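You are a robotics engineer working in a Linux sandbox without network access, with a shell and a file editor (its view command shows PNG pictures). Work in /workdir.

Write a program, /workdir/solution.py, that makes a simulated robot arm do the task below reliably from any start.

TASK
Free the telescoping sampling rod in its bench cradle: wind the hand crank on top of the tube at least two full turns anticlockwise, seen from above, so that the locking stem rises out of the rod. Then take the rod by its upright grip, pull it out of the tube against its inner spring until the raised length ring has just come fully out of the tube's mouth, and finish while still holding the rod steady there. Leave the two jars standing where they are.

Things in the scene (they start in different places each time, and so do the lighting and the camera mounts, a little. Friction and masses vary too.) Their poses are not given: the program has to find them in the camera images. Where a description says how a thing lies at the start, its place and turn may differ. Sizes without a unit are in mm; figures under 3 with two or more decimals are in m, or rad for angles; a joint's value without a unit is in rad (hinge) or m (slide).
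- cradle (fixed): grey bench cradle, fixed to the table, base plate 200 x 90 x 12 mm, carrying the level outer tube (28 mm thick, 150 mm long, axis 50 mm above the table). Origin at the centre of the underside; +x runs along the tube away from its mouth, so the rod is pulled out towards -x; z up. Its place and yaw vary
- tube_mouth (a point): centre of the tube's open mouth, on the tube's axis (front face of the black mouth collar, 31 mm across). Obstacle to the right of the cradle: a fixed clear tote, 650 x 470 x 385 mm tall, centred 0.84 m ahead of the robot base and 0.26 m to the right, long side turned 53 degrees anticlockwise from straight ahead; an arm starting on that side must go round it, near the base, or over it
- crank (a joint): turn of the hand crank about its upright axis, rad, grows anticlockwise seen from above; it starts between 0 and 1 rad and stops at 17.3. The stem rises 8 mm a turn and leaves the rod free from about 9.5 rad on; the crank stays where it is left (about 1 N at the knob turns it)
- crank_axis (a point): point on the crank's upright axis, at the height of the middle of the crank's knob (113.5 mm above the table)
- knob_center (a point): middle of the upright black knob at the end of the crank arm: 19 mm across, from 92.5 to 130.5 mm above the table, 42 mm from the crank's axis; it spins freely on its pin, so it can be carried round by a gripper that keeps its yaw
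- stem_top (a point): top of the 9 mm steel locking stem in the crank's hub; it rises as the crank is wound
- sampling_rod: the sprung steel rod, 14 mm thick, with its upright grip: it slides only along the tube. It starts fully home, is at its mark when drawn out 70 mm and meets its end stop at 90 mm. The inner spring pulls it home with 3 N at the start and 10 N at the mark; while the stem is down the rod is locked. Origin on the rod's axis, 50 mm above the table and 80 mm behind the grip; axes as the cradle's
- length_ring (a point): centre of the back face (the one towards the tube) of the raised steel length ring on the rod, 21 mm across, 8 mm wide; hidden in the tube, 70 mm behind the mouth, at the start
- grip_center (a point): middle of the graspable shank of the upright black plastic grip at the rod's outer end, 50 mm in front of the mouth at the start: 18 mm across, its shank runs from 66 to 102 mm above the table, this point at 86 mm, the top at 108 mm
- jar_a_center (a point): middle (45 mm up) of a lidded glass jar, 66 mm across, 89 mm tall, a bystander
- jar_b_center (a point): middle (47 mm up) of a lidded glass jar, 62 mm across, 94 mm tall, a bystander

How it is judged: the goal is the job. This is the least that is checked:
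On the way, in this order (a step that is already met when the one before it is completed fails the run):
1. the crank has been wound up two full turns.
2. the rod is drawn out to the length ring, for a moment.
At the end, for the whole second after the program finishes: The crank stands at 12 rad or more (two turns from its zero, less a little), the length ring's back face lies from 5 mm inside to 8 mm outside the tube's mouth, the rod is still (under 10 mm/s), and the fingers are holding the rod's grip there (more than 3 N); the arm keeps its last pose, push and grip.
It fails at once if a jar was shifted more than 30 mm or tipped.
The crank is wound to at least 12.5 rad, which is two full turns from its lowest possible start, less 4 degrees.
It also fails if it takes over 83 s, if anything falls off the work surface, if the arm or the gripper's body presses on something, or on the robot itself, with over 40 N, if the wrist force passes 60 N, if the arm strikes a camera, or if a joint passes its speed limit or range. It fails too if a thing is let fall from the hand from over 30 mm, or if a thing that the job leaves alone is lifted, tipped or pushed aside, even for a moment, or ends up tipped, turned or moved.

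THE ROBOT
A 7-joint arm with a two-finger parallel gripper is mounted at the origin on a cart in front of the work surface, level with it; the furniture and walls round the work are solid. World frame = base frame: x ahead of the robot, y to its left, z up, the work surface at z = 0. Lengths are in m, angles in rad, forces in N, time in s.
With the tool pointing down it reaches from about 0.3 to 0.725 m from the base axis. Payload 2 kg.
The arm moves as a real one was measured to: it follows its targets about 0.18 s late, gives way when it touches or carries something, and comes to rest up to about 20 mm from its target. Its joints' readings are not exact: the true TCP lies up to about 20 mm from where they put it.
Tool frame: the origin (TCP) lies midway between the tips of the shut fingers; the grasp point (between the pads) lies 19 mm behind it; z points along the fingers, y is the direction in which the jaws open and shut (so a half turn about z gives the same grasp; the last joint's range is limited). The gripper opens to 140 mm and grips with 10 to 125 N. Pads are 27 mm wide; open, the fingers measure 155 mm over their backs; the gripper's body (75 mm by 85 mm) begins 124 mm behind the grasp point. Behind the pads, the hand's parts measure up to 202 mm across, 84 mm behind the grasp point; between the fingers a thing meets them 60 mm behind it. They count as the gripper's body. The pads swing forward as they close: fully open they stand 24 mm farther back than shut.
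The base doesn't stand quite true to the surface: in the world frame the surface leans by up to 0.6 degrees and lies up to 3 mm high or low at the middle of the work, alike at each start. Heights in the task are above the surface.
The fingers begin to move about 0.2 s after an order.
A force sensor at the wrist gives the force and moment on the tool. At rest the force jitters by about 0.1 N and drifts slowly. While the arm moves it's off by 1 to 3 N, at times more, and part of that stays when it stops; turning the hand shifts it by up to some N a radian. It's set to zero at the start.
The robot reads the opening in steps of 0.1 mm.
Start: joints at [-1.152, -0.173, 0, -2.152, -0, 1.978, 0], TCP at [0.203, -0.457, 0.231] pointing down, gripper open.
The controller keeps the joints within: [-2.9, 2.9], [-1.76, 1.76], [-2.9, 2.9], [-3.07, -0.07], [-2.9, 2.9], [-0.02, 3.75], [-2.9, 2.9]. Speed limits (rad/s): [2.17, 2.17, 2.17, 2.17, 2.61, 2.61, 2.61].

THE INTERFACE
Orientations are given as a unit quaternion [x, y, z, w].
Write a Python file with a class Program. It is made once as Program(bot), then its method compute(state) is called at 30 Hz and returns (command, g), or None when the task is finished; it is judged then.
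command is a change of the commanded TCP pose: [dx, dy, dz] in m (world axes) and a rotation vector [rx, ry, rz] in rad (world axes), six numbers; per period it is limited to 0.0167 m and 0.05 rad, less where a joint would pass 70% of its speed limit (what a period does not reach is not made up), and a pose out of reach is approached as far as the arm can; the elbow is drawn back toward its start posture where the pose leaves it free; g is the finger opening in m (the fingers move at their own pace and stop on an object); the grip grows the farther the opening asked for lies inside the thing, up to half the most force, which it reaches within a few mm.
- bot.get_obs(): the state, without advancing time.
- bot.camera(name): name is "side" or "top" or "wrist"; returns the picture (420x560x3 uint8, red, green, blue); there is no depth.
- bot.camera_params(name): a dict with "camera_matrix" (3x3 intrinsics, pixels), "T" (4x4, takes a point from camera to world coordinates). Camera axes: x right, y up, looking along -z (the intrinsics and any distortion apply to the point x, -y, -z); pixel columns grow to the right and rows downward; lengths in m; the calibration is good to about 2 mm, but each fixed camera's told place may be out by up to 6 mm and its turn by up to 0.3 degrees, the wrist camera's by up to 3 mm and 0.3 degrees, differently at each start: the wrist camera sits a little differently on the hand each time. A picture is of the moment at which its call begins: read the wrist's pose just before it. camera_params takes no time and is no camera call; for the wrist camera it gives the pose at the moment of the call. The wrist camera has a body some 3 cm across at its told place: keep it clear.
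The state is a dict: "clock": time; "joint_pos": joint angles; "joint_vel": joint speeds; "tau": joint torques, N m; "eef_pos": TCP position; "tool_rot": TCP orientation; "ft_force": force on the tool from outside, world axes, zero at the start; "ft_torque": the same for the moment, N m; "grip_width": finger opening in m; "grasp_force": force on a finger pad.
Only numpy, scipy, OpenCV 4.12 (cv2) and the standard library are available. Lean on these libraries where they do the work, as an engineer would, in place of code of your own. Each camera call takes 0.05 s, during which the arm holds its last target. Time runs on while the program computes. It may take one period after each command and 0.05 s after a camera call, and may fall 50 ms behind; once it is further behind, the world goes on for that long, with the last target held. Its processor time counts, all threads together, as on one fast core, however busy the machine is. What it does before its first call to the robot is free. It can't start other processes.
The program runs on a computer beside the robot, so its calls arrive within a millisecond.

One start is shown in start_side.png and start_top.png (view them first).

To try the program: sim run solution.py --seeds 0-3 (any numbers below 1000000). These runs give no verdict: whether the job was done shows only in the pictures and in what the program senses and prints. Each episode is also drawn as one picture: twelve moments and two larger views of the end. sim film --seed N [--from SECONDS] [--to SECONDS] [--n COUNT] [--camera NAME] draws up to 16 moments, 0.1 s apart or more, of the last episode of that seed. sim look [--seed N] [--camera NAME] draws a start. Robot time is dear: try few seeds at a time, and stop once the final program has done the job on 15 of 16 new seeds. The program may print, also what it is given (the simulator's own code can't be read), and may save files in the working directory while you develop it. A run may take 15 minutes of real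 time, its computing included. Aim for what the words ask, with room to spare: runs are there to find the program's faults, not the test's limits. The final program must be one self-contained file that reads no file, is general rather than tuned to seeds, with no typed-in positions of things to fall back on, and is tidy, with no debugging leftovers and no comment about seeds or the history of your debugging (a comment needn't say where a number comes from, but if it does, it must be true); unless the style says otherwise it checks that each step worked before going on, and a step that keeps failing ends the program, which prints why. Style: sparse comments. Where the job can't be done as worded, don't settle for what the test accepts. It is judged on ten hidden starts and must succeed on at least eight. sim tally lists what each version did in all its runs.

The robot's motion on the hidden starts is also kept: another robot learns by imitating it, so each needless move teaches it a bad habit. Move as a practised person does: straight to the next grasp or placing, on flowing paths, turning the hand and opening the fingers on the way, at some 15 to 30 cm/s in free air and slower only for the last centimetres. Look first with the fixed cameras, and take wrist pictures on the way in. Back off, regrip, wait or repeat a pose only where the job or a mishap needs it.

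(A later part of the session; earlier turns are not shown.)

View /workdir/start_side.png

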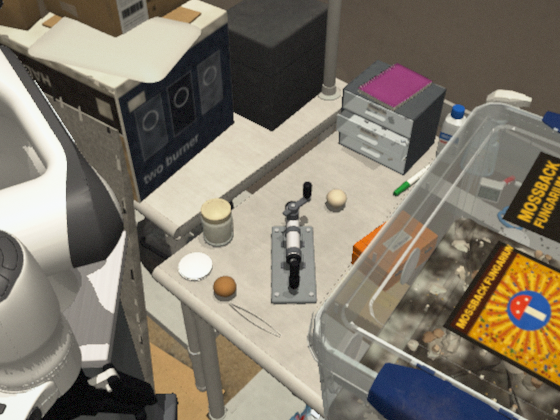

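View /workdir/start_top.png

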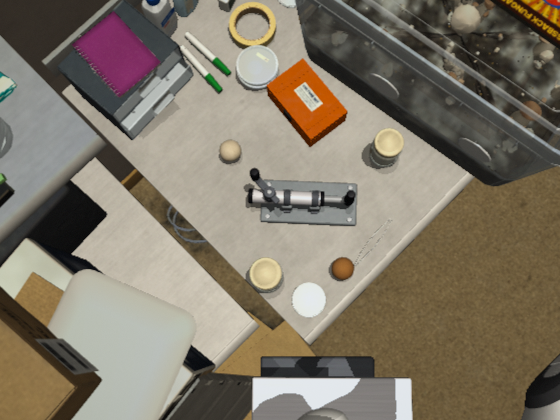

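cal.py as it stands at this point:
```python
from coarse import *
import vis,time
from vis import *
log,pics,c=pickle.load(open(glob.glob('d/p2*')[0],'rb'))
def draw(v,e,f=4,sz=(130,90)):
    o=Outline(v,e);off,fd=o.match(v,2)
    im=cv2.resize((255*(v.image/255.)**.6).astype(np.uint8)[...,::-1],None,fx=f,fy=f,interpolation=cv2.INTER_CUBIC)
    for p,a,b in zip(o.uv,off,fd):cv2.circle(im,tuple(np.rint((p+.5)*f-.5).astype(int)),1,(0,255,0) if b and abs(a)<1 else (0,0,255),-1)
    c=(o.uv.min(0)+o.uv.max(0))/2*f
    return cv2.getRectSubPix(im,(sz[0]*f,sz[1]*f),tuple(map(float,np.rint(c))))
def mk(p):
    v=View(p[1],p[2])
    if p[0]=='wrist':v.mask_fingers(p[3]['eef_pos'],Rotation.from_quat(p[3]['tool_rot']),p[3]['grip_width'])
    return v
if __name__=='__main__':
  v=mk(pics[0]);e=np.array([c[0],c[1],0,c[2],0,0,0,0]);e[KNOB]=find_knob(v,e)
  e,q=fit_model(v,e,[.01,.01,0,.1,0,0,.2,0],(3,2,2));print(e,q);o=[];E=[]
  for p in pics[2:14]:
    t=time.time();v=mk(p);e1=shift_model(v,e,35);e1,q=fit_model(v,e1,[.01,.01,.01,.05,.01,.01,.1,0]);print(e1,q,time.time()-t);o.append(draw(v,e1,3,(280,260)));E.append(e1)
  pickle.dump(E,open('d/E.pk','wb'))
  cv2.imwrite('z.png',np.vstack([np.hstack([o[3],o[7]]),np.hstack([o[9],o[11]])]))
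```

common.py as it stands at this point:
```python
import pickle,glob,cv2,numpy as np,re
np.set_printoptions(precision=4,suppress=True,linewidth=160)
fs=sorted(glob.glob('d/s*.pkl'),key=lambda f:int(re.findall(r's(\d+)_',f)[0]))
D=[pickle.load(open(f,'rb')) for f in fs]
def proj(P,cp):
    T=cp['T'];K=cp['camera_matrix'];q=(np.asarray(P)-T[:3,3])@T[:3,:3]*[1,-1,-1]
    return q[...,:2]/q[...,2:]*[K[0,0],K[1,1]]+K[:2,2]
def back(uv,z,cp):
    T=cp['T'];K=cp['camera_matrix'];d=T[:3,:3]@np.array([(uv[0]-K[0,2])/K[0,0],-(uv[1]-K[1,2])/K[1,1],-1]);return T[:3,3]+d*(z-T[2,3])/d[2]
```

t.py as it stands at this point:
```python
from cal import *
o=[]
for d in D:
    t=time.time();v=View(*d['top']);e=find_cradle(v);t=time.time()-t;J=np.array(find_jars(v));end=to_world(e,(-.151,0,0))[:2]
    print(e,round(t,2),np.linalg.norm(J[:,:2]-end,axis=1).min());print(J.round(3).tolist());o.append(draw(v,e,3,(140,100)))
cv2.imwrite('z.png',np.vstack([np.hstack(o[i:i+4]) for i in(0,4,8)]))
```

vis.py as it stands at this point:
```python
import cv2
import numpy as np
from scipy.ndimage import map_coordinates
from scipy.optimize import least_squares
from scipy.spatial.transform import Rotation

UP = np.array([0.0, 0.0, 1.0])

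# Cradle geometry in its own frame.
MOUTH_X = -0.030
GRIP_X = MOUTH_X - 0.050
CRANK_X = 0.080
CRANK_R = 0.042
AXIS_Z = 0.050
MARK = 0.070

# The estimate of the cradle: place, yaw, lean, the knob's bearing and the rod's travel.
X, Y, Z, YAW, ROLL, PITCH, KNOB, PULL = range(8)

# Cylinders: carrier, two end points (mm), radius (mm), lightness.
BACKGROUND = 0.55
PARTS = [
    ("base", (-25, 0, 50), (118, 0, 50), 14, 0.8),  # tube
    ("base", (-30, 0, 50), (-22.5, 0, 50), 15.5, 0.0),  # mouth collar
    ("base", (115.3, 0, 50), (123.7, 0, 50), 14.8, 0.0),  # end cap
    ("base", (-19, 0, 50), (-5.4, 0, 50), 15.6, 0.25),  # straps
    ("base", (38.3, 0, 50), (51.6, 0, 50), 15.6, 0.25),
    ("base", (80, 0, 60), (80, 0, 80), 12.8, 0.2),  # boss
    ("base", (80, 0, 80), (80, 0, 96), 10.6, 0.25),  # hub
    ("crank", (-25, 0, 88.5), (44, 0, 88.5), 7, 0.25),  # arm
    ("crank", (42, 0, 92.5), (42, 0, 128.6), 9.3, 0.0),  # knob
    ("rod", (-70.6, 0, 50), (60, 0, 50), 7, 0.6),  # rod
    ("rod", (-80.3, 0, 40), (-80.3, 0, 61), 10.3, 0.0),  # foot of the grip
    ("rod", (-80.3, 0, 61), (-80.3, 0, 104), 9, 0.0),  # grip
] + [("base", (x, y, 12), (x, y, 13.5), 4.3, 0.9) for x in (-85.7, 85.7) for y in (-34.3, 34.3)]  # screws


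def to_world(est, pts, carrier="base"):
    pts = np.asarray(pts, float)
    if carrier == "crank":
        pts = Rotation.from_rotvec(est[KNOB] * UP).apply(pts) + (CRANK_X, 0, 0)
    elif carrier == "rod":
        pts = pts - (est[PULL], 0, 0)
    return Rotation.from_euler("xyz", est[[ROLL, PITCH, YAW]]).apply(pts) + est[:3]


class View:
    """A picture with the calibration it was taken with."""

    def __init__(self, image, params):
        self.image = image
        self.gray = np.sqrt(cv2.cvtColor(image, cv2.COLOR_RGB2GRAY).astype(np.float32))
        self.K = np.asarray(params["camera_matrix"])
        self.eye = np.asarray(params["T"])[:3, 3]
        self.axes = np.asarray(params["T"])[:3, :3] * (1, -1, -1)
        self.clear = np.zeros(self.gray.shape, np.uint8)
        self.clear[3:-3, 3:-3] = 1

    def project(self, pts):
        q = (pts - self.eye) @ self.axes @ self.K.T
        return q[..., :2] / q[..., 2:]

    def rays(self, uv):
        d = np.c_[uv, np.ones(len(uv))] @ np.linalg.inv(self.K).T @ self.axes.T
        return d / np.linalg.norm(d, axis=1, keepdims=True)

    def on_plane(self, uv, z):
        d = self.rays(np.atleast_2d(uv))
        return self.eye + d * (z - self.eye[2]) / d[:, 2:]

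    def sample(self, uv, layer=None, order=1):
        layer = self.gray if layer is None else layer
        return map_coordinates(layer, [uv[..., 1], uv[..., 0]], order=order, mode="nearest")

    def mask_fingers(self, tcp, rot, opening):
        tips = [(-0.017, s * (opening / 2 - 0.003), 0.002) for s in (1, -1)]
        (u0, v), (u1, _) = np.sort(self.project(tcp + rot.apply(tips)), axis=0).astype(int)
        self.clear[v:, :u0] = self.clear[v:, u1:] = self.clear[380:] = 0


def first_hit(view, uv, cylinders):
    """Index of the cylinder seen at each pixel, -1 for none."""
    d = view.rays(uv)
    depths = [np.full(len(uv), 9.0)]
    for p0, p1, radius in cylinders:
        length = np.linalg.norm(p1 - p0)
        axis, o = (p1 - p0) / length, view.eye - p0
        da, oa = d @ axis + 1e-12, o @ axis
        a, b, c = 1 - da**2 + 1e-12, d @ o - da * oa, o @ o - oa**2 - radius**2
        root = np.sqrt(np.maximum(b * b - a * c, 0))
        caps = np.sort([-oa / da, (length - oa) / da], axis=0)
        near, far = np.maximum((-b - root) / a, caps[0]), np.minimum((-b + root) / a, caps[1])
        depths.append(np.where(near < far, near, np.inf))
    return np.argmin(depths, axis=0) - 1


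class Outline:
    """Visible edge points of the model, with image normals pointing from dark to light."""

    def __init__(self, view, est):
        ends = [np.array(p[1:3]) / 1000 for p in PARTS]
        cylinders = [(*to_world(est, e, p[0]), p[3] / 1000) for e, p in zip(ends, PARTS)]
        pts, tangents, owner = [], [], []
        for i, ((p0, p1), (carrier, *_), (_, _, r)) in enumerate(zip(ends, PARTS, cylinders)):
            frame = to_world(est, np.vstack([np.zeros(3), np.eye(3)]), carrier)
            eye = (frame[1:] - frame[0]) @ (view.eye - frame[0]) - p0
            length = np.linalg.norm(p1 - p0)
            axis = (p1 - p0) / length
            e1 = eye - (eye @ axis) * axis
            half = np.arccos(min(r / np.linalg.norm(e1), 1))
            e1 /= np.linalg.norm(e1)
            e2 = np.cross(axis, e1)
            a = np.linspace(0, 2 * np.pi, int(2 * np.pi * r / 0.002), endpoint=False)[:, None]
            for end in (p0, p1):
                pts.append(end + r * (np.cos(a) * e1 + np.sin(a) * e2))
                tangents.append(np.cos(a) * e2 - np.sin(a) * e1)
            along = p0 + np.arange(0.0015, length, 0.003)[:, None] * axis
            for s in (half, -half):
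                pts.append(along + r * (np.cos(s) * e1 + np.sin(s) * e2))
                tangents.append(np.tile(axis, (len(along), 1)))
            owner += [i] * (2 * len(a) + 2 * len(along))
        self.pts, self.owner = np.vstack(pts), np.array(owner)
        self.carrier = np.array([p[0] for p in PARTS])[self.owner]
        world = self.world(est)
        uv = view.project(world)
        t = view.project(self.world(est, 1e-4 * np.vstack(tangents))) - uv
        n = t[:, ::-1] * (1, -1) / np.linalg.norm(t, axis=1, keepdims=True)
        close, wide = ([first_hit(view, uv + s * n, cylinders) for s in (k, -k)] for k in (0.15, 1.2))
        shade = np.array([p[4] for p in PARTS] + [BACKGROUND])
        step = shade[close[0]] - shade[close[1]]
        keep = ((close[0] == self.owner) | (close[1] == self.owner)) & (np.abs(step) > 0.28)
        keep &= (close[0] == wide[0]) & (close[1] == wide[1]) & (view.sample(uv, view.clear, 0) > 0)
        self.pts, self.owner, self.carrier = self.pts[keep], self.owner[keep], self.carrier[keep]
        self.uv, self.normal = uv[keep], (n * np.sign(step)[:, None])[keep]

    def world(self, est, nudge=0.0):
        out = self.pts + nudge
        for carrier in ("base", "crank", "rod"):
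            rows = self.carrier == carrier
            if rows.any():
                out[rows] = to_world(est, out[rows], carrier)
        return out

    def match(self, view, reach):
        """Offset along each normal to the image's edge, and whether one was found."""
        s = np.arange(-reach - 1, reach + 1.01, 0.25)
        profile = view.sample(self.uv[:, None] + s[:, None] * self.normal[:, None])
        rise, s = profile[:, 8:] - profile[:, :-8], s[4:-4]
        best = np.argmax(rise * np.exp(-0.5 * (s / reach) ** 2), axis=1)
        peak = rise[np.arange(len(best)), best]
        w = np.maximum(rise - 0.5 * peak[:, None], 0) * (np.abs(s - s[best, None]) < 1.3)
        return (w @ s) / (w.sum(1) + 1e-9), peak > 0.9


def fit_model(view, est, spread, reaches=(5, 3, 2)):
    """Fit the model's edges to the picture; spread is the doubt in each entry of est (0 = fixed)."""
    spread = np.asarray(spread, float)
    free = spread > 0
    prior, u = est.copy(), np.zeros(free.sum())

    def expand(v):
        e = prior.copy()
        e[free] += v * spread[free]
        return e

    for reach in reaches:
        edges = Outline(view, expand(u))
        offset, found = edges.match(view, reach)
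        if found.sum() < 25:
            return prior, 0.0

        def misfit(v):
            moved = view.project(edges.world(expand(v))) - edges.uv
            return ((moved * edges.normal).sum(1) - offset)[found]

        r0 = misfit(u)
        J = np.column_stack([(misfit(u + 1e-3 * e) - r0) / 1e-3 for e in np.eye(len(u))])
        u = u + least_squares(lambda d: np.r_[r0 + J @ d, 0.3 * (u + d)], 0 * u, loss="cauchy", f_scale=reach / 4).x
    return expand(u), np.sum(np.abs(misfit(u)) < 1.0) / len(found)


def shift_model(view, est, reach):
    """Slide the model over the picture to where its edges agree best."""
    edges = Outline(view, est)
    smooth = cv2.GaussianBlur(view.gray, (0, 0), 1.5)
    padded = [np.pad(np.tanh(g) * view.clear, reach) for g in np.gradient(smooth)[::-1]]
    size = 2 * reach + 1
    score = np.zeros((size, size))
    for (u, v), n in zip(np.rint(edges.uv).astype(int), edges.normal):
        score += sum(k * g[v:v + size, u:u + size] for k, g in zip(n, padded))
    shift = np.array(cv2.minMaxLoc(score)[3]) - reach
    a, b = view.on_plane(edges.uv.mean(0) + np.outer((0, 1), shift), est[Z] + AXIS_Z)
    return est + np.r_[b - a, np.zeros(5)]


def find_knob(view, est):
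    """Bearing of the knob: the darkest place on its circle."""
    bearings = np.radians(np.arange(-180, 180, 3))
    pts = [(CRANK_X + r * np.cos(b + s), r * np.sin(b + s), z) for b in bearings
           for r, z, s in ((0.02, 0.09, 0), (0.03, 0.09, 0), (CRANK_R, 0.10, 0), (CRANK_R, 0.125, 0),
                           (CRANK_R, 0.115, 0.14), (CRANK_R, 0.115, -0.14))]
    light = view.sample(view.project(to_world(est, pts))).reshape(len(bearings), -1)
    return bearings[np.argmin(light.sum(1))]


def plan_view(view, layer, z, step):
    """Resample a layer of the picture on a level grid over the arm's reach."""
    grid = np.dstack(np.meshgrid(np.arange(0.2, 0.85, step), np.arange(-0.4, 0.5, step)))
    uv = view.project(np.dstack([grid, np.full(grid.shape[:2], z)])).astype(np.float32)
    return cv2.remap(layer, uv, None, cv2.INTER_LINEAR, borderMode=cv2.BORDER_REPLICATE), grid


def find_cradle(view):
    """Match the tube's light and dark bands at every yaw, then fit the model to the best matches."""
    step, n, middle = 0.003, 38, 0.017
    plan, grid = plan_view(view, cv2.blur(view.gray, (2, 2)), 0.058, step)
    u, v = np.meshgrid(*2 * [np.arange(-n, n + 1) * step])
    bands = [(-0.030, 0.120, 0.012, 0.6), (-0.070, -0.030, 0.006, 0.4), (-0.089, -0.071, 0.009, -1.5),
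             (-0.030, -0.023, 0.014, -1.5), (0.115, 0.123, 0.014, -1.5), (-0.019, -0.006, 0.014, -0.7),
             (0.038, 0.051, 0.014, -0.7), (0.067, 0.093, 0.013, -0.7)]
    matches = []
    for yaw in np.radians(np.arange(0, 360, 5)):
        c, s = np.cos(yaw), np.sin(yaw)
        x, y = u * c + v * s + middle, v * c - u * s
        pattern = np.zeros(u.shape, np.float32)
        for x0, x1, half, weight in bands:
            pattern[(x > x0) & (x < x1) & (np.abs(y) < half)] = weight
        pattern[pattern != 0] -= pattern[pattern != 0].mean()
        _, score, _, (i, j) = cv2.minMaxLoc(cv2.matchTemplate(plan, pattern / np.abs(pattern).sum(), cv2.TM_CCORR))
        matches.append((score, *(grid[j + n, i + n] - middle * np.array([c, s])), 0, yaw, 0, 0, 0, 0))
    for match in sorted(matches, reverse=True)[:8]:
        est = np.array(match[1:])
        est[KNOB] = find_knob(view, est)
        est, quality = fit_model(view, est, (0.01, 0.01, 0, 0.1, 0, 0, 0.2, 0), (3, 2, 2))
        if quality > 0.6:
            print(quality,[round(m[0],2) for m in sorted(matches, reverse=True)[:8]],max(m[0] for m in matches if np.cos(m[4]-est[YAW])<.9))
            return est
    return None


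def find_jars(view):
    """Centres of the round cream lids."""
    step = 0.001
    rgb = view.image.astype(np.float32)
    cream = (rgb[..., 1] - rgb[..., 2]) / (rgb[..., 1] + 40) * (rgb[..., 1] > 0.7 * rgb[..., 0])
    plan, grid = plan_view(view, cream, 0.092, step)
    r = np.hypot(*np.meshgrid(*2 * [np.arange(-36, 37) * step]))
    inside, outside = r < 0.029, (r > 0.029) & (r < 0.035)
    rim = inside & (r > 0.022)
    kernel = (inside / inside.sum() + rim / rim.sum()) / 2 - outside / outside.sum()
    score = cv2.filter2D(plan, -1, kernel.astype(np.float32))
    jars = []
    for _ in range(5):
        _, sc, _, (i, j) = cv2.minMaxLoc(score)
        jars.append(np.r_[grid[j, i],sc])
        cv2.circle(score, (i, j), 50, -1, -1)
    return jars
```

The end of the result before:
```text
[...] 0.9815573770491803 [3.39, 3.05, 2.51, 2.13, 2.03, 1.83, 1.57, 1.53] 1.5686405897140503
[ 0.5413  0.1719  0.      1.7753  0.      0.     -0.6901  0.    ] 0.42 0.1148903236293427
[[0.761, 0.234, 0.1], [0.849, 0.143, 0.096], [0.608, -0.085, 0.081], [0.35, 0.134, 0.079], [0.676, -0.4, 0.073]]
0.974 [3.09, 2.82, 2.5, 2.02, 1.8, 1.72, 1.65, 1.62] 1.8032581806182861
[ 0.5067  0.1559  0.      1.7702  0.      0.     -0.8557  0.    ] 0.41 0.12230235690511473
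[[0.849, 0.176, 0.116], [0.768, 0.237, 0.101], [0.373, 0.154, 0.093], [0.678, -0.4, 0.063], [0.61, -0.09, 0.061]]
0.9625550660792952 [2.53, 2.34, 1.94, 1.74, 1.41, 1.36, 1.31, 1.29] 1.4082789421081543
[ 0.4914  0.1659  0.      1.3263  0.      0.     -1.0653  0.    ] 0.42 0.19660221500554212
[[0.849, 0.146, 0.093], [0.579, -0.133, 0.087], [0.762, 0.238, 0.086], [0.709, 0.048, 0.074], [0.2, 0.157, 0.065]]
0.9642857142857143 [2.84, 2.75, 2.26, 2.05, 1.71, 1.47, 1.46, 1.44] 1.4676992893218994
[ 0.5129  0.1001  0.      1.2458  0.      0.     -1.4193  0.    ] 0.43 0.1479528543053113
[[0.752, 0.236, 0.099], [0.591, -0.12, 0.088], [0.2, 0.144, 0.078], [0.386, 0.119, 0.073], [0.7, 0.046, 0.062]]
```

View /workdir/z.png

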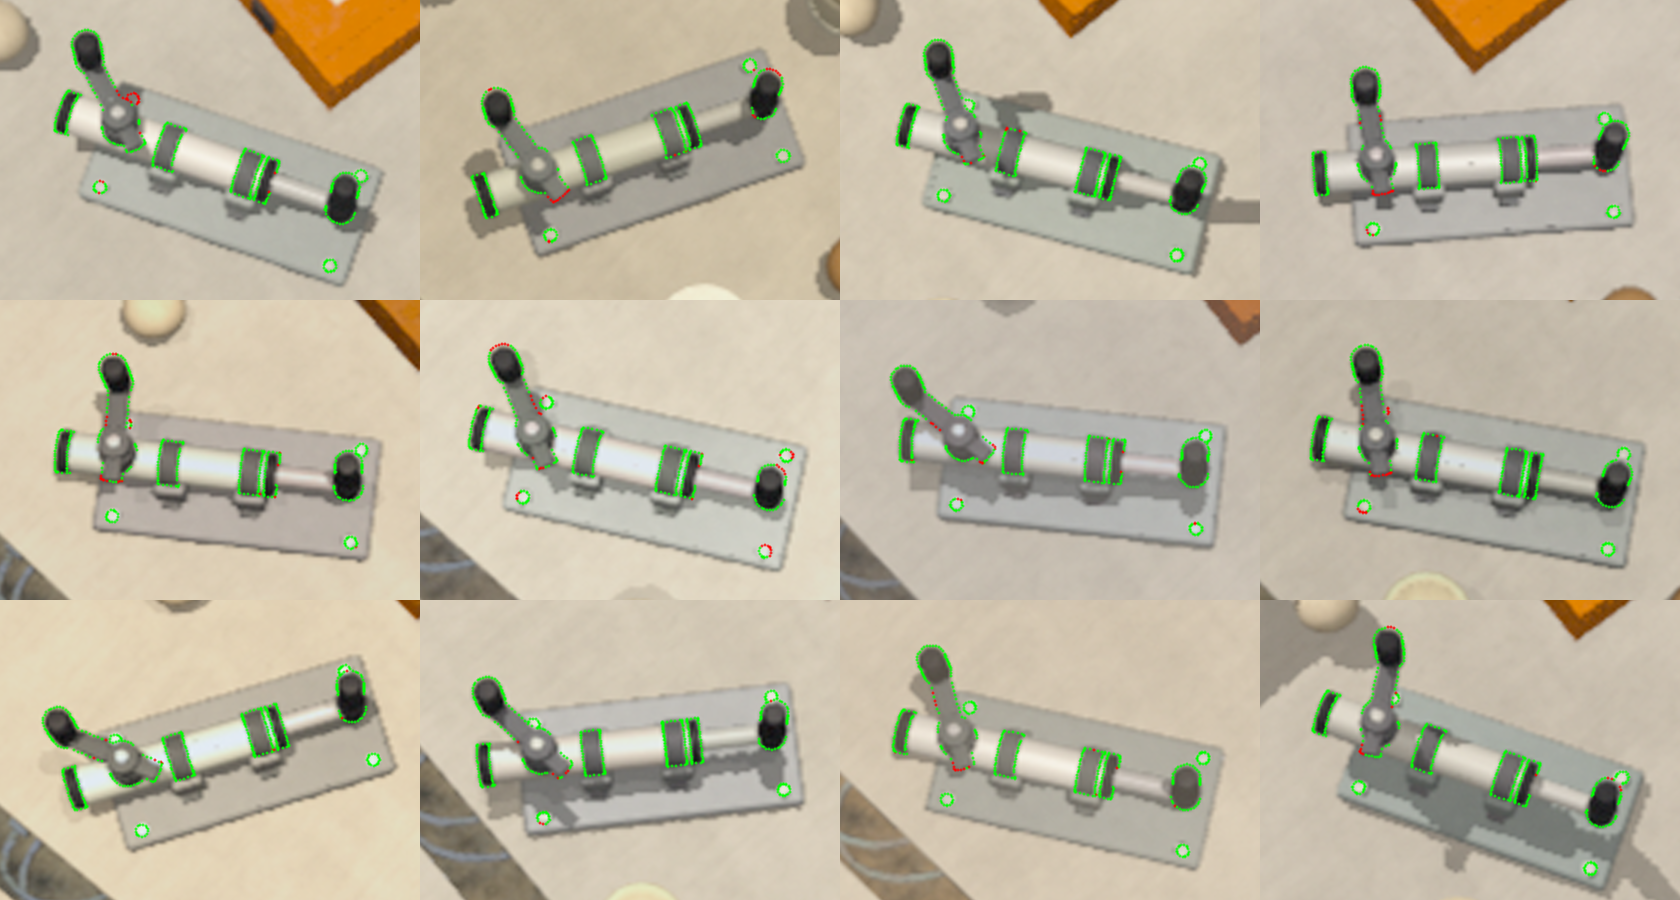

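```bash
cd /workdir; cat > t2.py <<'E'
from cal import *
o=[]
for d in D:
    v=View(*d['top']);t=time.time()
    lab=cv2.cvtColor(v.image.astype(np.float32)/255,cv2.COLOR_RGB2Lab)
    plan,grid=plan_view(v,lab,.092,.001)
    b=plan[...,2]-plan[...,1]
    b=np.uint8(np.clip(b*4+30,0,255))
    b=cv2.GaussianBlur(b,(0,0),1.5)
    c=cv2.HoughCircles(b,cv2.HOUGH_GRADIENT_ALT,1.5,40,param1=60,param2=.75,minRadius=25,maxRadius=35)
    im=cv2.cvtColor(b,cv2.COLOR_GRAY2BGR);out=[]
    for x,y,r in (c[0] if c is not None else []):
        cv2.circle(im,(int(x),int(y)),int(r+3),(0,0,255),1);out.append([round(float(k),3) for k in(.2+x/1e3,-.4+y/1e3,r)]+plan[int(y)-15:int(y)+15,int(x)-15:int(x)+15].mean((0,1)).round().tolist())
    print(round(time.time()-t,2),out);o.append(im[150:700,80:500])
cv2.imwrite('z.png',np.vstack([np.hstack(o[i:i+4]) for i in(0,4,8)]))
E
OMP_NUM_THREADS=1 python3 t2.py
```

View /workdir/z.png

```text
0.58 [[0.369, 0.141, 31.074, 75.0, 1.0, 30.0], [0.624, -0.09, 29.386, 74.0, 1.0, 29.0]]
0.33 [[0.613, -0.062, 30.77, 73.0, 2.0, 36.0], [0.35, 0.155, 28.979, 74.0, 2.0, 36.0], [0.362, 0.054, 31.427, 90.0, -4.0, 19.0]]
0.25 [[0.567, -0.124, 31.256, 76.0, 1.0, 31.0], [0.401, 0.14, 29.278, 78.0, 1.0, 32.0], [0.365, 0.038, 32.153, 92.0, -3.0, 10.0]]
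0.24 [[0.383, 0.124, 30.931, 78.0, 1.0, 28.0], [0.573, -0.159, 29.438, 75.0, 1.0, 27.0]]
0.21 [[0.331, 0.042, 32.738, 85.0, -2.0, -7.0], [0.353, 0.135, 30.272, 82.0, -12.0, 32.0], [0.622, -0.099, 28.819, 80.0, -10.0, 32.0]]
0.21 [[0.327, 0.044, 32.661, 86.0, -2.0, -6.0], [0.349, 0.15, 30.558, 83.0, -11.0, 29.0], [0.758, 0.15, 30.722, 78.0, -1.0, -2.0], [0.59, -0.093, 28.851, 82.0, -9.0, 29.0]]
0.18 [[0.329, 0.047, 32.899, 76.0, -0.0, -6.0], [0.553, -0.102, 30.619, 73.0, -6.0, 23.0], [0.392, 0.133, 28.475, 74.0, -7.0, 21.0]]
0.2 [[0.305, 0.056, 32.676, 80.0, -2.0, -4.0], [0.614, -0.091, 30.938, 70.0, 0.0, 28.0], [0.395, 0.144, 29.185, 74.0, -3.0, 28.0]]
0.22 [[0.353, 0.134, 30.355, 84.0, -12.0, 35.0], [0.611, -0.087, 29.02, 82.0, -9.0, 36.0], [0.319, 0.038, 32.112, 88.0, -4.0, -3.0], [0.759, 0.152, 28.979, 78.0, -2.0, 1.0]]
0.18 [[0.608, -0.09, 29.974, 81.0, -4.0, 30.0], [0.314, 0.053, 32.852, 88.0, -2.0, -3.0], [0.374, 0.153, 29.003, 83.0, -6.0, 30.0], [0.78, 0.144, 30.752, 79.0, -2.0, 2.0]]
0.16 [[0.347, 0.146, 30.864, 78.0, 2.0, 32.0], [0.581, -0.134, 29.111, 77.0, 2.0, 33.0]]
0.21 [[0.387, 0.12, 30.927, 73.0, 1.0, 29.0], [0.59, -0.12, 29.24, 73.0, 1.0, 29.0]]
```

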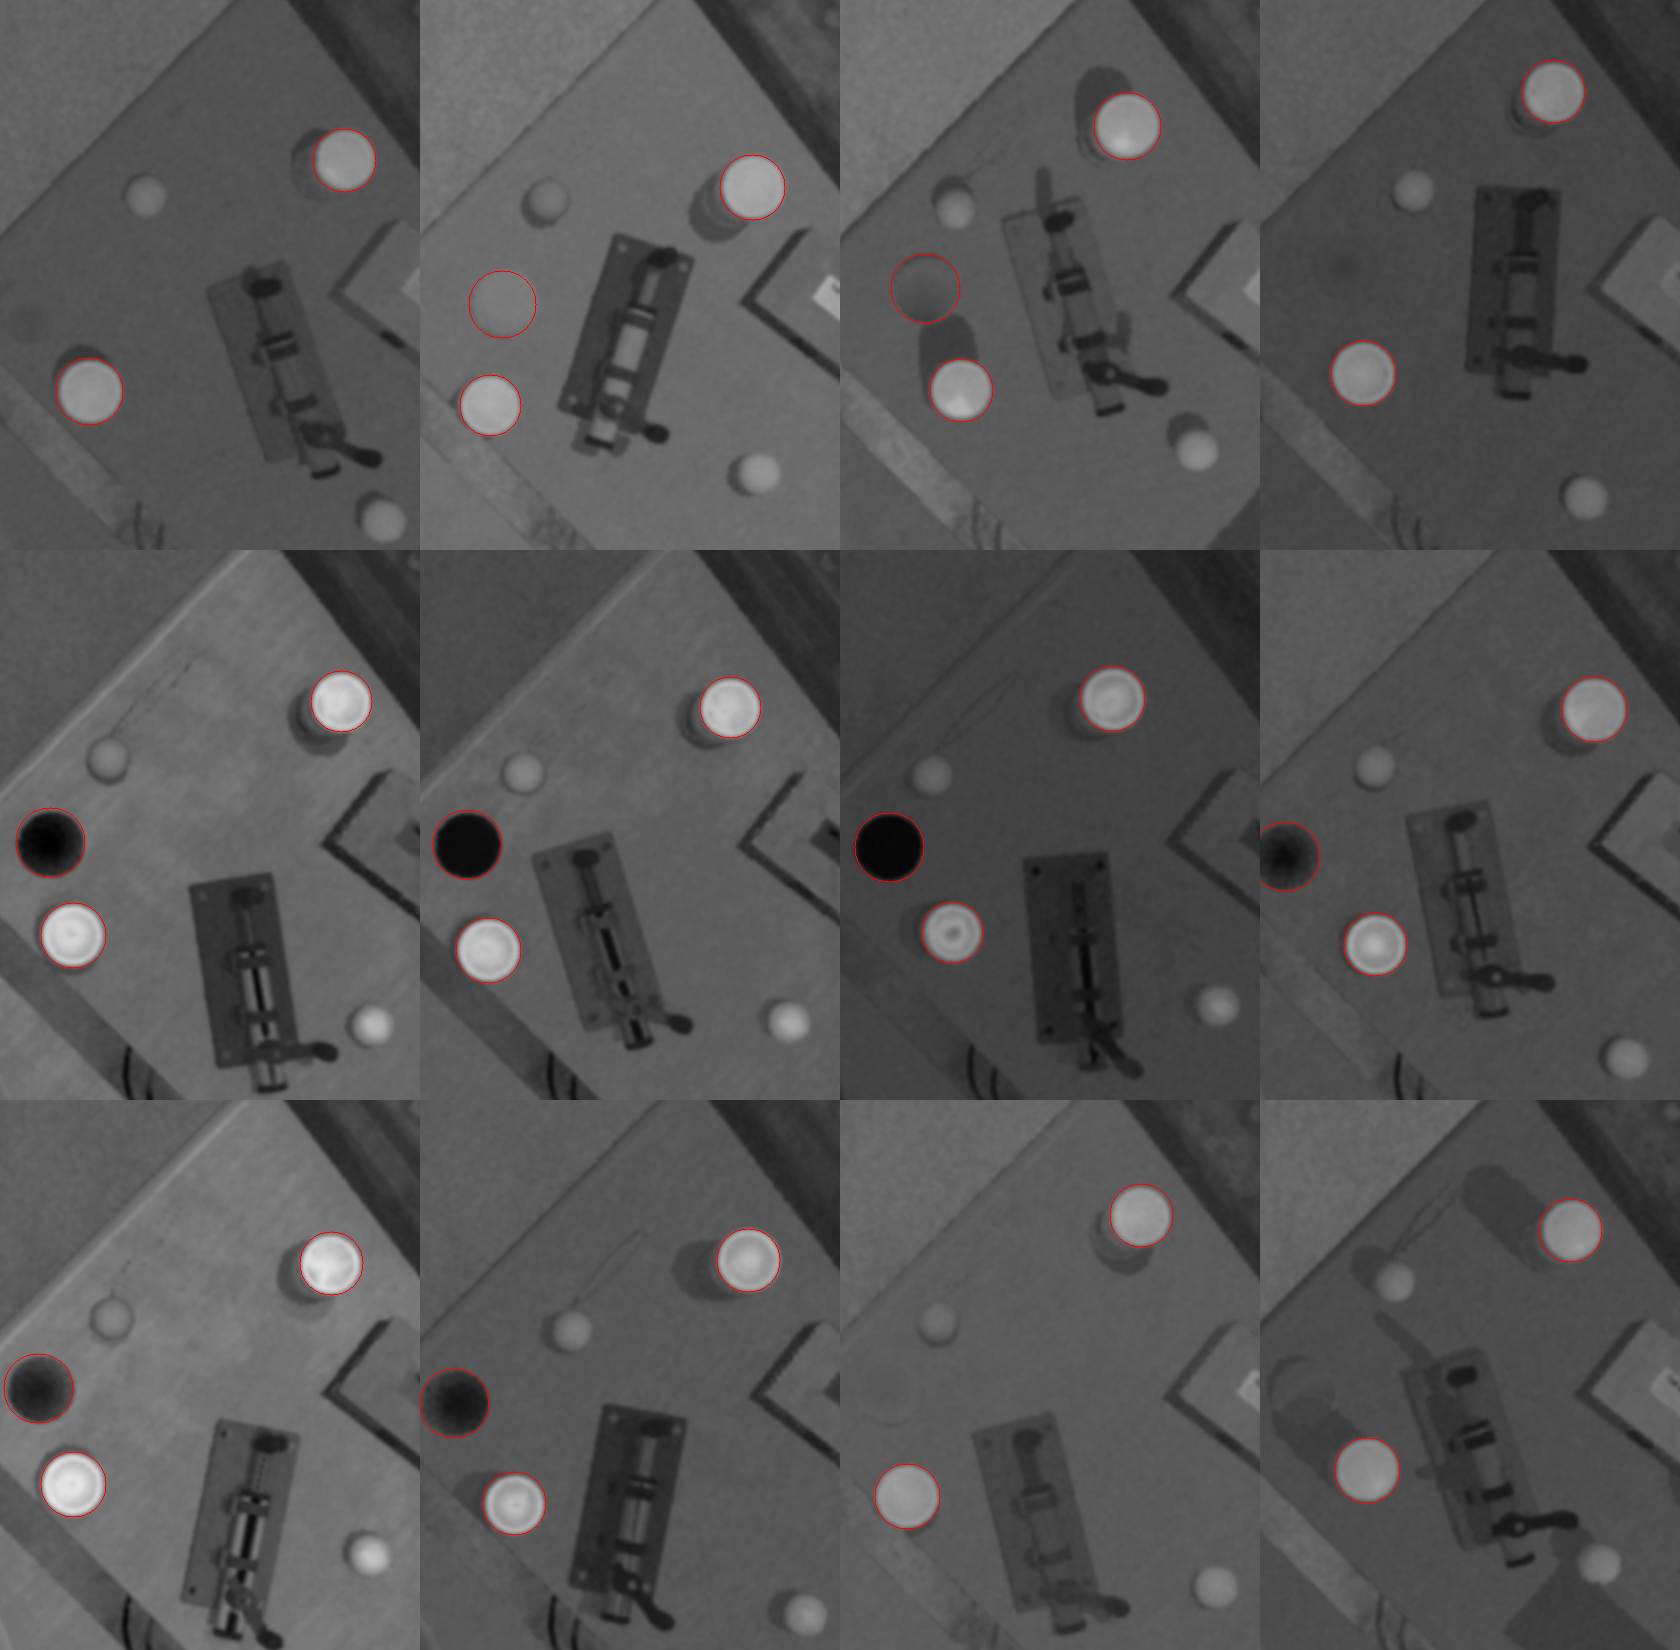

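```bash
cd /workdir; python3 - <<'E'
s=open('vis.py').read()
s=s[:s.index('def find_jars')]
s=''.join(l for l in s.splitlines(True) if 'print(quality' not in l)
s='"""Wind the crank two turns, then draw the sampling rod out to its length ring and hold it there."""\n'+s
s=s.replace("from scipy.ndimage","from scipy.interpolate import BSpline\nfrom scipy.ndimage")
s=s.replace('''MARK = 0.070
''','''MARK = 0.070
FOOT_R = 0.0105

# The tote's near wall: its outward normal and its distance along that normal.
TOTE_NORMAL = np.array([-np.sin(np.radians(53)), np.cos(np.radians(53)), 0.0])
TOTE_WALL = TOTE_NORMAL @ (0.84, -0.26, 0.0) + 0.235

PERIOD = 1 / 30
LAG = 0.19
OPEN, SHUT = 0.046, 0.010
KNOB_TIP_Z, GRIP_TIP_Z = 0.105, 0.078
WIND = 4 * np.pi + 0.6
DRAW = MARK + 0.0025
FORCE_LIMIT = 30.0
TRIES = 3
''')
s=s.replace('''def to_world(''','''class Mishap(Exception):
    """A step that did not work."""


def attitude(est):
    return Rotation.from_euler("xyz", est[[ROLL, PITCH, YAW]])


def to_world(''',1).replace('return Rotation.from_euler("xyz", est[[ROLL, PITCH, YAW]]).apply(pts)','return attitude(est).apply(pts)')
s=s.replace('''            return est
    return None
''','''            return est
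    raise Mishap("the cradle is not to be seen in the top picture")
''')
s+='''def find_jars(view, est):
    """The cream lids, as (x, y, radius of the jar) in the cradle's frame."""
    step = 0.001
    rgb = view.image.astype(np.float32)
    yellow = np.clip(2 * (rgb[..., 1] - rgb[..., 2]) + (rgb[..., 1] - rgb[..., 0]) + 40, 0, 255)
    plan, grid = plan_view(view, yellow, 0.092, step)
    plan = cv2.GaussianBlur(plan, (0, 0), 1.5).astype(np.uint8)
    circles = cv2.HoughCircles(plan, cv2.HOUGH_GRADIENT_ALT, 1.5, 40, param1=60, param2=0.75, minRadius=25, maxRadius=35)
    jars = []
    a = np.linspace(0, 2 * np.pi, 24, endpoint=False)
    for u, v, r in [] if circles is None else circles[0]:
        lid, around = (np.median(view.sample(np.c_[u + k * np.cos(a), v + k * np.sin(a)], plan)) for k in (r - 6, r + 6))
        if lid > around + 20:
            centre = np.r_[grid[0, 0] + step * np.array([u, v]), 0.0]
            jars.append((*attitude(est).inv().apply(centre - est[:3])[:2], step * r + 0.002))
    if not jars:
        raise Mishap("the jars are not to be seen in the top picture")
    return np.array(jars)


def plan_rod_grasp(est, jars):
    """Twist, lean and set-back of the hand on the grip, and how far the jars let the rod come out."""
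    pulls = np.linspace(0, DRAW, 146)
    to_jar = jars[:, None, :2] - np.c_[GRIP_X - pulls, 0 * pulls]

    def finger_gaps(option):
        twist, back = option
        q = to_jar @ Rotation.from_rotvec(twist * UP).as_matrix()[:2, :2] - (back, 0)
        outside = np.maximum(np.abs(q) - (0.0135, 0.019), 0)
        return (np.linalg.norm(outside, axis=2) - jars[:, 2:] + 0.002).min(0)

    options = [(twist, back) for back in (0.0, 0.005) for twist in (0.0, 0.3, -0.3, 0.6, -0.6, 0.9, -0.9)]
    option = max(options, key=lambda o: min(finger_gaps(o).min(), 0.010))
    foot_gaps = (np.linalg.norm(to_jar, axis=2) - jars[:, 2:] - FOOT_R).min(0)
    touching = np.minimum(foot_gaps, finger_gaps(option)) < 0.0005
    reach = pulls[touching.argmax()] if touching.any() else DRAW
    tote_gap = TOTE_NORMAL @ to_world(est, (GRIP_X - DRAW, 0, 0)) - TOTE_WALL
    lean = np.clip((0.12 - tote_gap) / 0.25, 0, 0.25)
    return option[0], lean, option[1], reach


def hand_rotation(est, twist=0.0, lean=0.0):
    """Pointing down, jaws across the tube, the camera over the tube's closed end."""
    return attitude(est) * Rotation.from_euler("ZY", (twist, np.pi + lean))


def timed_path(points, speed, speed_up=0.7, slow_down=0.25):
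    """Times, and the weights of the control points at those times, for a smooth run along their spline."""
    n = len(points)
    k = min(3, n - 1)
    knots = np.r_[np.zeros(k), np.linspace(0, 1, n - k + 1), np.ones(k)]
    weights = BSpline(knots, np.eye(n), k)(np.linspace(0, 1, 300))
    ds = np.linalg.norm(np.diff(weights @ points, axis=0), axis=1) + 1e-9
    s = np.cumsum(ds) - ds / 2
    v = np.minimum(speed, np.sqrt(2 * np.minimum(speed_up * s, slow_down * (ds.sum() - s))))
    return np.r_[0, np.cumsum(ds / v)], weights


def ease(u):
    u = np.clip(u, 0, 1)
    return u * u * (3 - 2 * u)


def travelled(t, distance, speed, ramp):
    """Distance covered at time t of a move with smooth ramps; it ends at distance / speed + ramp."""
    def covered(x):
        u = np.clip(x / ramp, 0, 1)
        return ramp * u**3 * (1 - u / 2) + max(x - ramp, 0)

    return speed * (covered(t) - covered(t - distance / speed))


class Program:
    def __init__(self, bot):
        self.bot = bot
        self.state = bot.get_obs()
        self.goal = self.sent = self.tcp
        self.goal_rot = self.sent_rot = self.rot
        self.trim = np.zeros(6)
        self.history = [np.r_[self.now, self.goal, self.goal_rot.as_quat()]]
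        self.rest_force = np.zeros(3)
        self.opening = OPEN
        self.est = None
        self.wound = 0.0
        self.script = self.run()

    def compute(self, state):
        self.state = state
        try:
            return next(self.script, None)
        except Mishap as why:
            print("Stopped:", why)
            return None

    @property
    def now(self):
        return self.state["clock"]

    @property
    def tcp(self):
        return np.array(self.state["eef_pos"])

    @property
    def rot(self):
        return Rotation.from_quat(self.state["tool_rot"])

    @property
    def force(self):
        return np.array(self.state["ft_force"]) - self.rest_force

    @property
    def holding(self):
        return self.state["grasp_force"] > 8 and 0.014 < self.state["grip_width"] < 0.026

    def step(self, goal, goal_rot, free=None):
        """One command. The trim removes the arm's tracking error; while the hand holds something it
        does so only along the direction `free`, and yields to force across it."""
        self.goal, self.goal_rot = goal, goal_rot
        self.history = self.history[-20:] + [np.r_[self.now, goal, goal_rot.as_quat()]]
        past = np.array(self.history)
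        due = np.array([np.interp(self.now - LAG, past[:, 0], column) for column in past.T[1:4]])
        due_rot = Rotation.from_quat(past[np.abs(past[:, 0] - self.now + LAG).argmin(), 4:])
        rate = 2.0 * np.r_[due - self.tcp, (due_rot * self.rot.inv()).as_rotvec()]
        if free is not None:
            across = self.force - (self.force @ free) * free
            across *= max(0.0, 1 - 2.0 / (np.linalg.norm(across) + 1e-9))
            rate[:3] = (rate[:3] @ free) * free + 0.0015 * across
            rate[3:] *= 0.5
        self.trim = np.clip(self.trim + rate * PERIOD, *np.outer((-1, 1), [0.03] * 3 + [0.08] * 3))
        move = goal + self.trim[:3] - self.sent
        turn = (Rotation.from_rotvec(self.trim[3:]) * goal_rot * self.sent_rot.inv()).as_rotvec()
        move *= min(1, 0.013 / (np.linalg.norm(move) + 1e-9))
        turn *= min(1, 0.04 / (np.linalg.norm(turn) + 1e-9))
        self.sent, self.sent_rot = self.sent + move, Rotation.from_rotvec(turn) * self.sent_rot
        return np.r_[move, turn], self.opening

    def hold_until(self, done, timeout, free=None):
        end = self.now + timeout
        while not done() and self.now < end:
            yield self.step(self.goal, self.goal_rot, free)
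        return done()

    def check_force(self, doing):
        if np.linalg.norm(self.force) > FORCE_LIMIT:
            raise Mishap(f"too much force while {doing}")

    def picture(self, name):
        self.state = self.bot.get_obs()
        params = self.bot.camera_params(name)
        view = View(self.bot.camera(name), params)
        if name == "wrist":
            view.mask_fingers(self.tcp, self.rot, self.state["grip_width"])
        return view

    def look(self, first):
        """Correct the estimate from a wrist picture, which puts it in the arm's own readings."""
        view = self.picture("wrist")
        if first:
            est, quality = fit_model(view, shift_model(view, self.est, 40), (0.01, 0.01, 0.01, 0.04, 0.015, 0.015, 0.1, 0))
        else:
            est, quality = fit_model(view, shift_model(view, self.est, 10), (0.004, 0.004, 0.003, 0.01, 0.004, 0.004, 0.05, 0), (3, 2))
        if quality > 0.55:
            self.est = est
        return quality > 0.55

    def reach(self, target, rotation, lift, height, looks, located):
        """Sweep over to target(est) and down onto it, taking wrist pictures at the given distances."""
        start, start_rot = self.goal, self.goal_rot
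        aim = self.est.copy()

        def points():
            end = target(aim)
            rise = [start + 0.6 * lift * UP, start + lift * UP] if lift else []
            lead_in = [end + 0.4 * (start - end) * (1, 1, 0) + (height + 0.02) * UP] if not lift else []
            return np.array([start, *rise, *lead_in, end + height * UP, end + 0.6 * height * UP, end])

        times, weights = timed_path(points(), 0.27)
        looks, began, seen = list(looks), self.now - PERIOD, False
        while True:
            left = np.linalg.norm(self.tcp - target(self.est))
            if looks and left < looks[0]:
                looks.pop(0)
                seen |= self.look(not (located or seen))
            if not looks and not seen:
                raise Mishap("the wrist camera did not find the cradle")
            self.check_force("reaching")
            t = self.now - began
            if t > times[-1] and left < 0.004:
                return
            if t > times[-1] + 2:
                raise Mishap("the hand did not arrive")
            aim += 0.2 * (self.est - aim)
            w = np.array([np.interp(t, times, column) for column in weights.T])
            swing = (rotation(aim) * start_rot.inv()).as_rotvec() * ease(t / (0.75 * times[-1]))
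            yield self.step(w @ points(), Rotation.from_rotvec(swing) * start_rot)

    def grasp(self, what):
        self.rest_force = np.array(self.state["ft_force"])
        self.opening = SHUT
        if not (yield from self.hold_until(lambda: self.holding, 1.5, np.zeros(3))):
            raise Mishap(f"the fingers missed the {what}")

    def release(self):
        self.opening = OPEN
        yield from self.hold_until(lambda: self.state["grip_width"] > 0.026, 1.0, np.zeros(3))

    def glide(self, end, speed, free=None):
        start, began = self.goal, self.now
        duration = 0.2 + 1.5 * np.linalg.norm(end - start) / speed
        while self.now - began < duration + LAG:
            yield self.step(start + ease((self.now - began) / duration) * (end - start), self.goal_rot, free)

    def wind_crank(self, again):
        def knob(est):
            return to_world(est, (CRANK_R, 0, KNOB_TIP_Z), "crank")

        yield from self.reach(knob, hand_rotation, 0.03 * again, 0.10, (0.17, 0.11, 0.06), False)
        yield from self.grasp("knob")
        frame, first = attitude(self.est), self.est[KNOB]

        def spoke(bearing):
            return frame.apply((np.cos(bearing), np.sin(bearing), 0))

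        # The fingers have centred the hand on the knob, so the circle starts where the hand now is.
        self.trim[:3] += self.goal - self.tcp
        centre = self.tcp - CRANK_R * spoke(first)
        turn, rate, ramp, began = WIND - self.wound, 3.0, 0.5, self.now - PERIOD
        while self.wound < WIND - 0.15:
            t = self.now - began
            self.check_force("winding")
            if not self.holding:
                raise Mishap("the knob slipped out")
            if t > turn / rate + ramp + 1.5:
                raise Mishap("the crank is stuck")
            x, y, _ = frame.inv().apply(self.tcp - centre)
            gained = (np.arctan2(y, x) - self.est[KNOB] + np.pi) % (2 * np.pi) - np.pi
            self.wound += gained
            self.est[KNOB] += gained
            goal = centre + CRANK_R * spoke(first + travelled(t, turn, rate, ramp))
            yield self.step(goal, self.goal_rot, spoke(self.est[KNOB] + np.pi / 2))
        yield from self.release()

    def draw_rod(self, again):
        twist, lean, back, reach = self.rod_plan

        def grip(est):
            return to_world(est, (GRIP_X + back * np.cos(twist), back * np.sin(twist), GRIP_TIP_Z))

        yield from self.reach(grip, lambda est: hand_rotation(est, twist, lean), 0.055, 0.08, (0.12, 0.06), not again)
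        yield from self.grasp("grip")
        out = attitude(self.est).apply((-1, 0, 0))
        self.trim[:3] += self.goal - self.tcp
        home = self.tcp
        speed, ramp, began = 0.08, 0.5, self.now - PERIOD
        while self.now - began < reach / speed + ramp + LAG:
            self.check_force("pulling")
            if not self.holding:
                raise Mishap("the grip slipped out")
            yield self.step(home + out * travelled(self.now - began, reach, speed, ramp), self.goal_rot, out)
        for _ in range(6):
            yield from self.hold_until(lambda: abs((self.goal - self.tcp) @ out) < 0.001, 1.0, out)
            self.check_force("pulling")
            drawn = self.measure_pull((self.tcp - home) @ out)
            if not self.holding:
                raise Mishap("the grip slipped out")
            if abs(reach - drawn) < 0.0015:
                return drawn
            home = self.tcp - drawn * out
            yield from self.glide(home + reach * out, 0.05, out)
        raise Mishap("the rod does not settle at its mark")

    def measure_pull(self, guess):
        est = self.est.copy()
        est[PULL] = guess
        view = self.picture("wrist")
        est, quality = fit_model(view, est, (0.004, 0.004, 0.002, 0.01, 0.003, 0.003, 0, 0.004), (6, 3, 2))
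        if quality < 0.5:
            raise Mishap("the wrist camera cannot make out the rod")
        return est[PULL]

    def back_off(self):
        if self.opening == SHUT:
            yield from self.release()
        yield from self.glide(np.r_[self.tcp[:2], 0.19], 0.2)

    def attempt(self, action):
        for n in range(TRIES):
            try:
                return (yield from action(n > 0))
            except Mishap as why:
                if n == TRIES - 1:
                    raise
                print("Trying again:", why)
                yield from self.back_off()

    def run(self):
        view = self.picture("top")
        self.est = find_cradle(view)
        self.rod_plan = plan_rod_grasp(self.est, find_jars(view, self.est))
        yield self.step(self.goal, self.goal_rot)
        yield from self.attempt(self.wind_crank)
        drawn = yield from self.attempt(self.draw_rod)
        print(f"Wound {self.wound / (2 * np.pi):.2f} turns; the ring stands {1000 * (drawn - MARK):+.1f} mm from the mouth.")
'''
open('solution.py','w').write(s)
E
cat > devtail.py <<'E'

import pickle,time
_P=Program;_fit=fit_model;FITS=[]
def fit_model(view,est,*a):
    t=time.process_time();r=_fit(view,est,*a);FITS.append((view.image,view.K,view.eye,view.axes,view.clear,r[0].copy(),r[1]));print('fit',r[0].round(4),round(r[1],2));return r
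class Program(_P):
    def __init__(s,bot):
        np.set_printoptions(suppress=True,linewidth=150);s.log=[];super().__init__(bot)
    def compute(s,st):
        r=super().compute(st);s.log.append((st,s.goal,s.trim.copy(),s.opening,s.wound,s.rest_force,s.goal_rot.as_quat()))
        if r is None:
            e=FITS[0][5];n='/workdir/d/r_%d_%d.pkl'%(e[0]*1000,e[1]*1000);print(n,getattr(s,'rod_plan',0));pickle.dump((s.log,FITS),open(n,'wb'))
        return r
E
cat > t.py <<'E'
from common import *
from solution import *
for d in D:
    v=View(*d['top']);e=find_cradle(v);J=find_jars(v,e);print(J.round(4).tolist(),np.array(plan_rod_grasp(e,J)))
print(hand_rotation(e,0,.2).as_matrix(),e)
E
OMP_NUM_THREADS=1 python3 t.py
```

```text
[[-0.0409, 0.2046, 0.0329], [-0.1737, -0.1116, 0.0312]] [0.     0.     0.     0.0725]
[[-0.1717, -0.0603, 0.0326], [0.1171, 0.123, 0.0309]] [0.     0.0218 0.     0.0725]
[[-0.1518, -0.0871, 0.0331], [0.0546, 0.1471, 0.031]] [0.     0.     0.     0.0725]
[[0.1063, 0.1621, 0.0327], [-0.1865, -0.0096, 0.0313]] [0.3    0.2068 0.005  0.0655]
[[-0.0673, 0.1842, 0.0322], [-0.2582, -0.1165, 0.0307]] [0.     0.     0.     0.0725]
[[-0.0197, 0.1245, 0.0324], [-0.1816, -0.1774, 0.0307]] [0.     0.     0.     0.0725]
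[[-0.2508, -0.0402, 0.0324], [-0.0306, 0.1387, 0.0302]] [0.     0.     0.     0.0725]
[[-0.1647, -0.1463, 0.0328], [0.026, 0.1126, 0.0311]] [0.     0.     0.     0.0725]
[[0.0011, 0.192, 0.0322], [-0.2654, -0.0146, 0.0309]] [0.     0.     0.     0.0725]
[[-0.2623, -0.0518, 0.0328], [0.024, 0.1306, 0.0309]] [0.     0.     0.     0.0725]
[[-0.0546, 0.1367, 0.0324], [-0.2698, -0.1597, 0.0309]] [0.     0.     0.     0.0725]
[[-0.0221, 0.1248, 0.0328], [-0.1834, -0.1432, 0.0311]] [0.     0.     0.     0.0725]
[[-0.3129 -0.9477 -0.0634]
 [-0.9288  0.3193 -0.1883]
 [ 0.1987  0.     -0.9801]] [ 0.5129  0.1001  0.      1.2458  0.      0.     -1.4193  0.    ]
```

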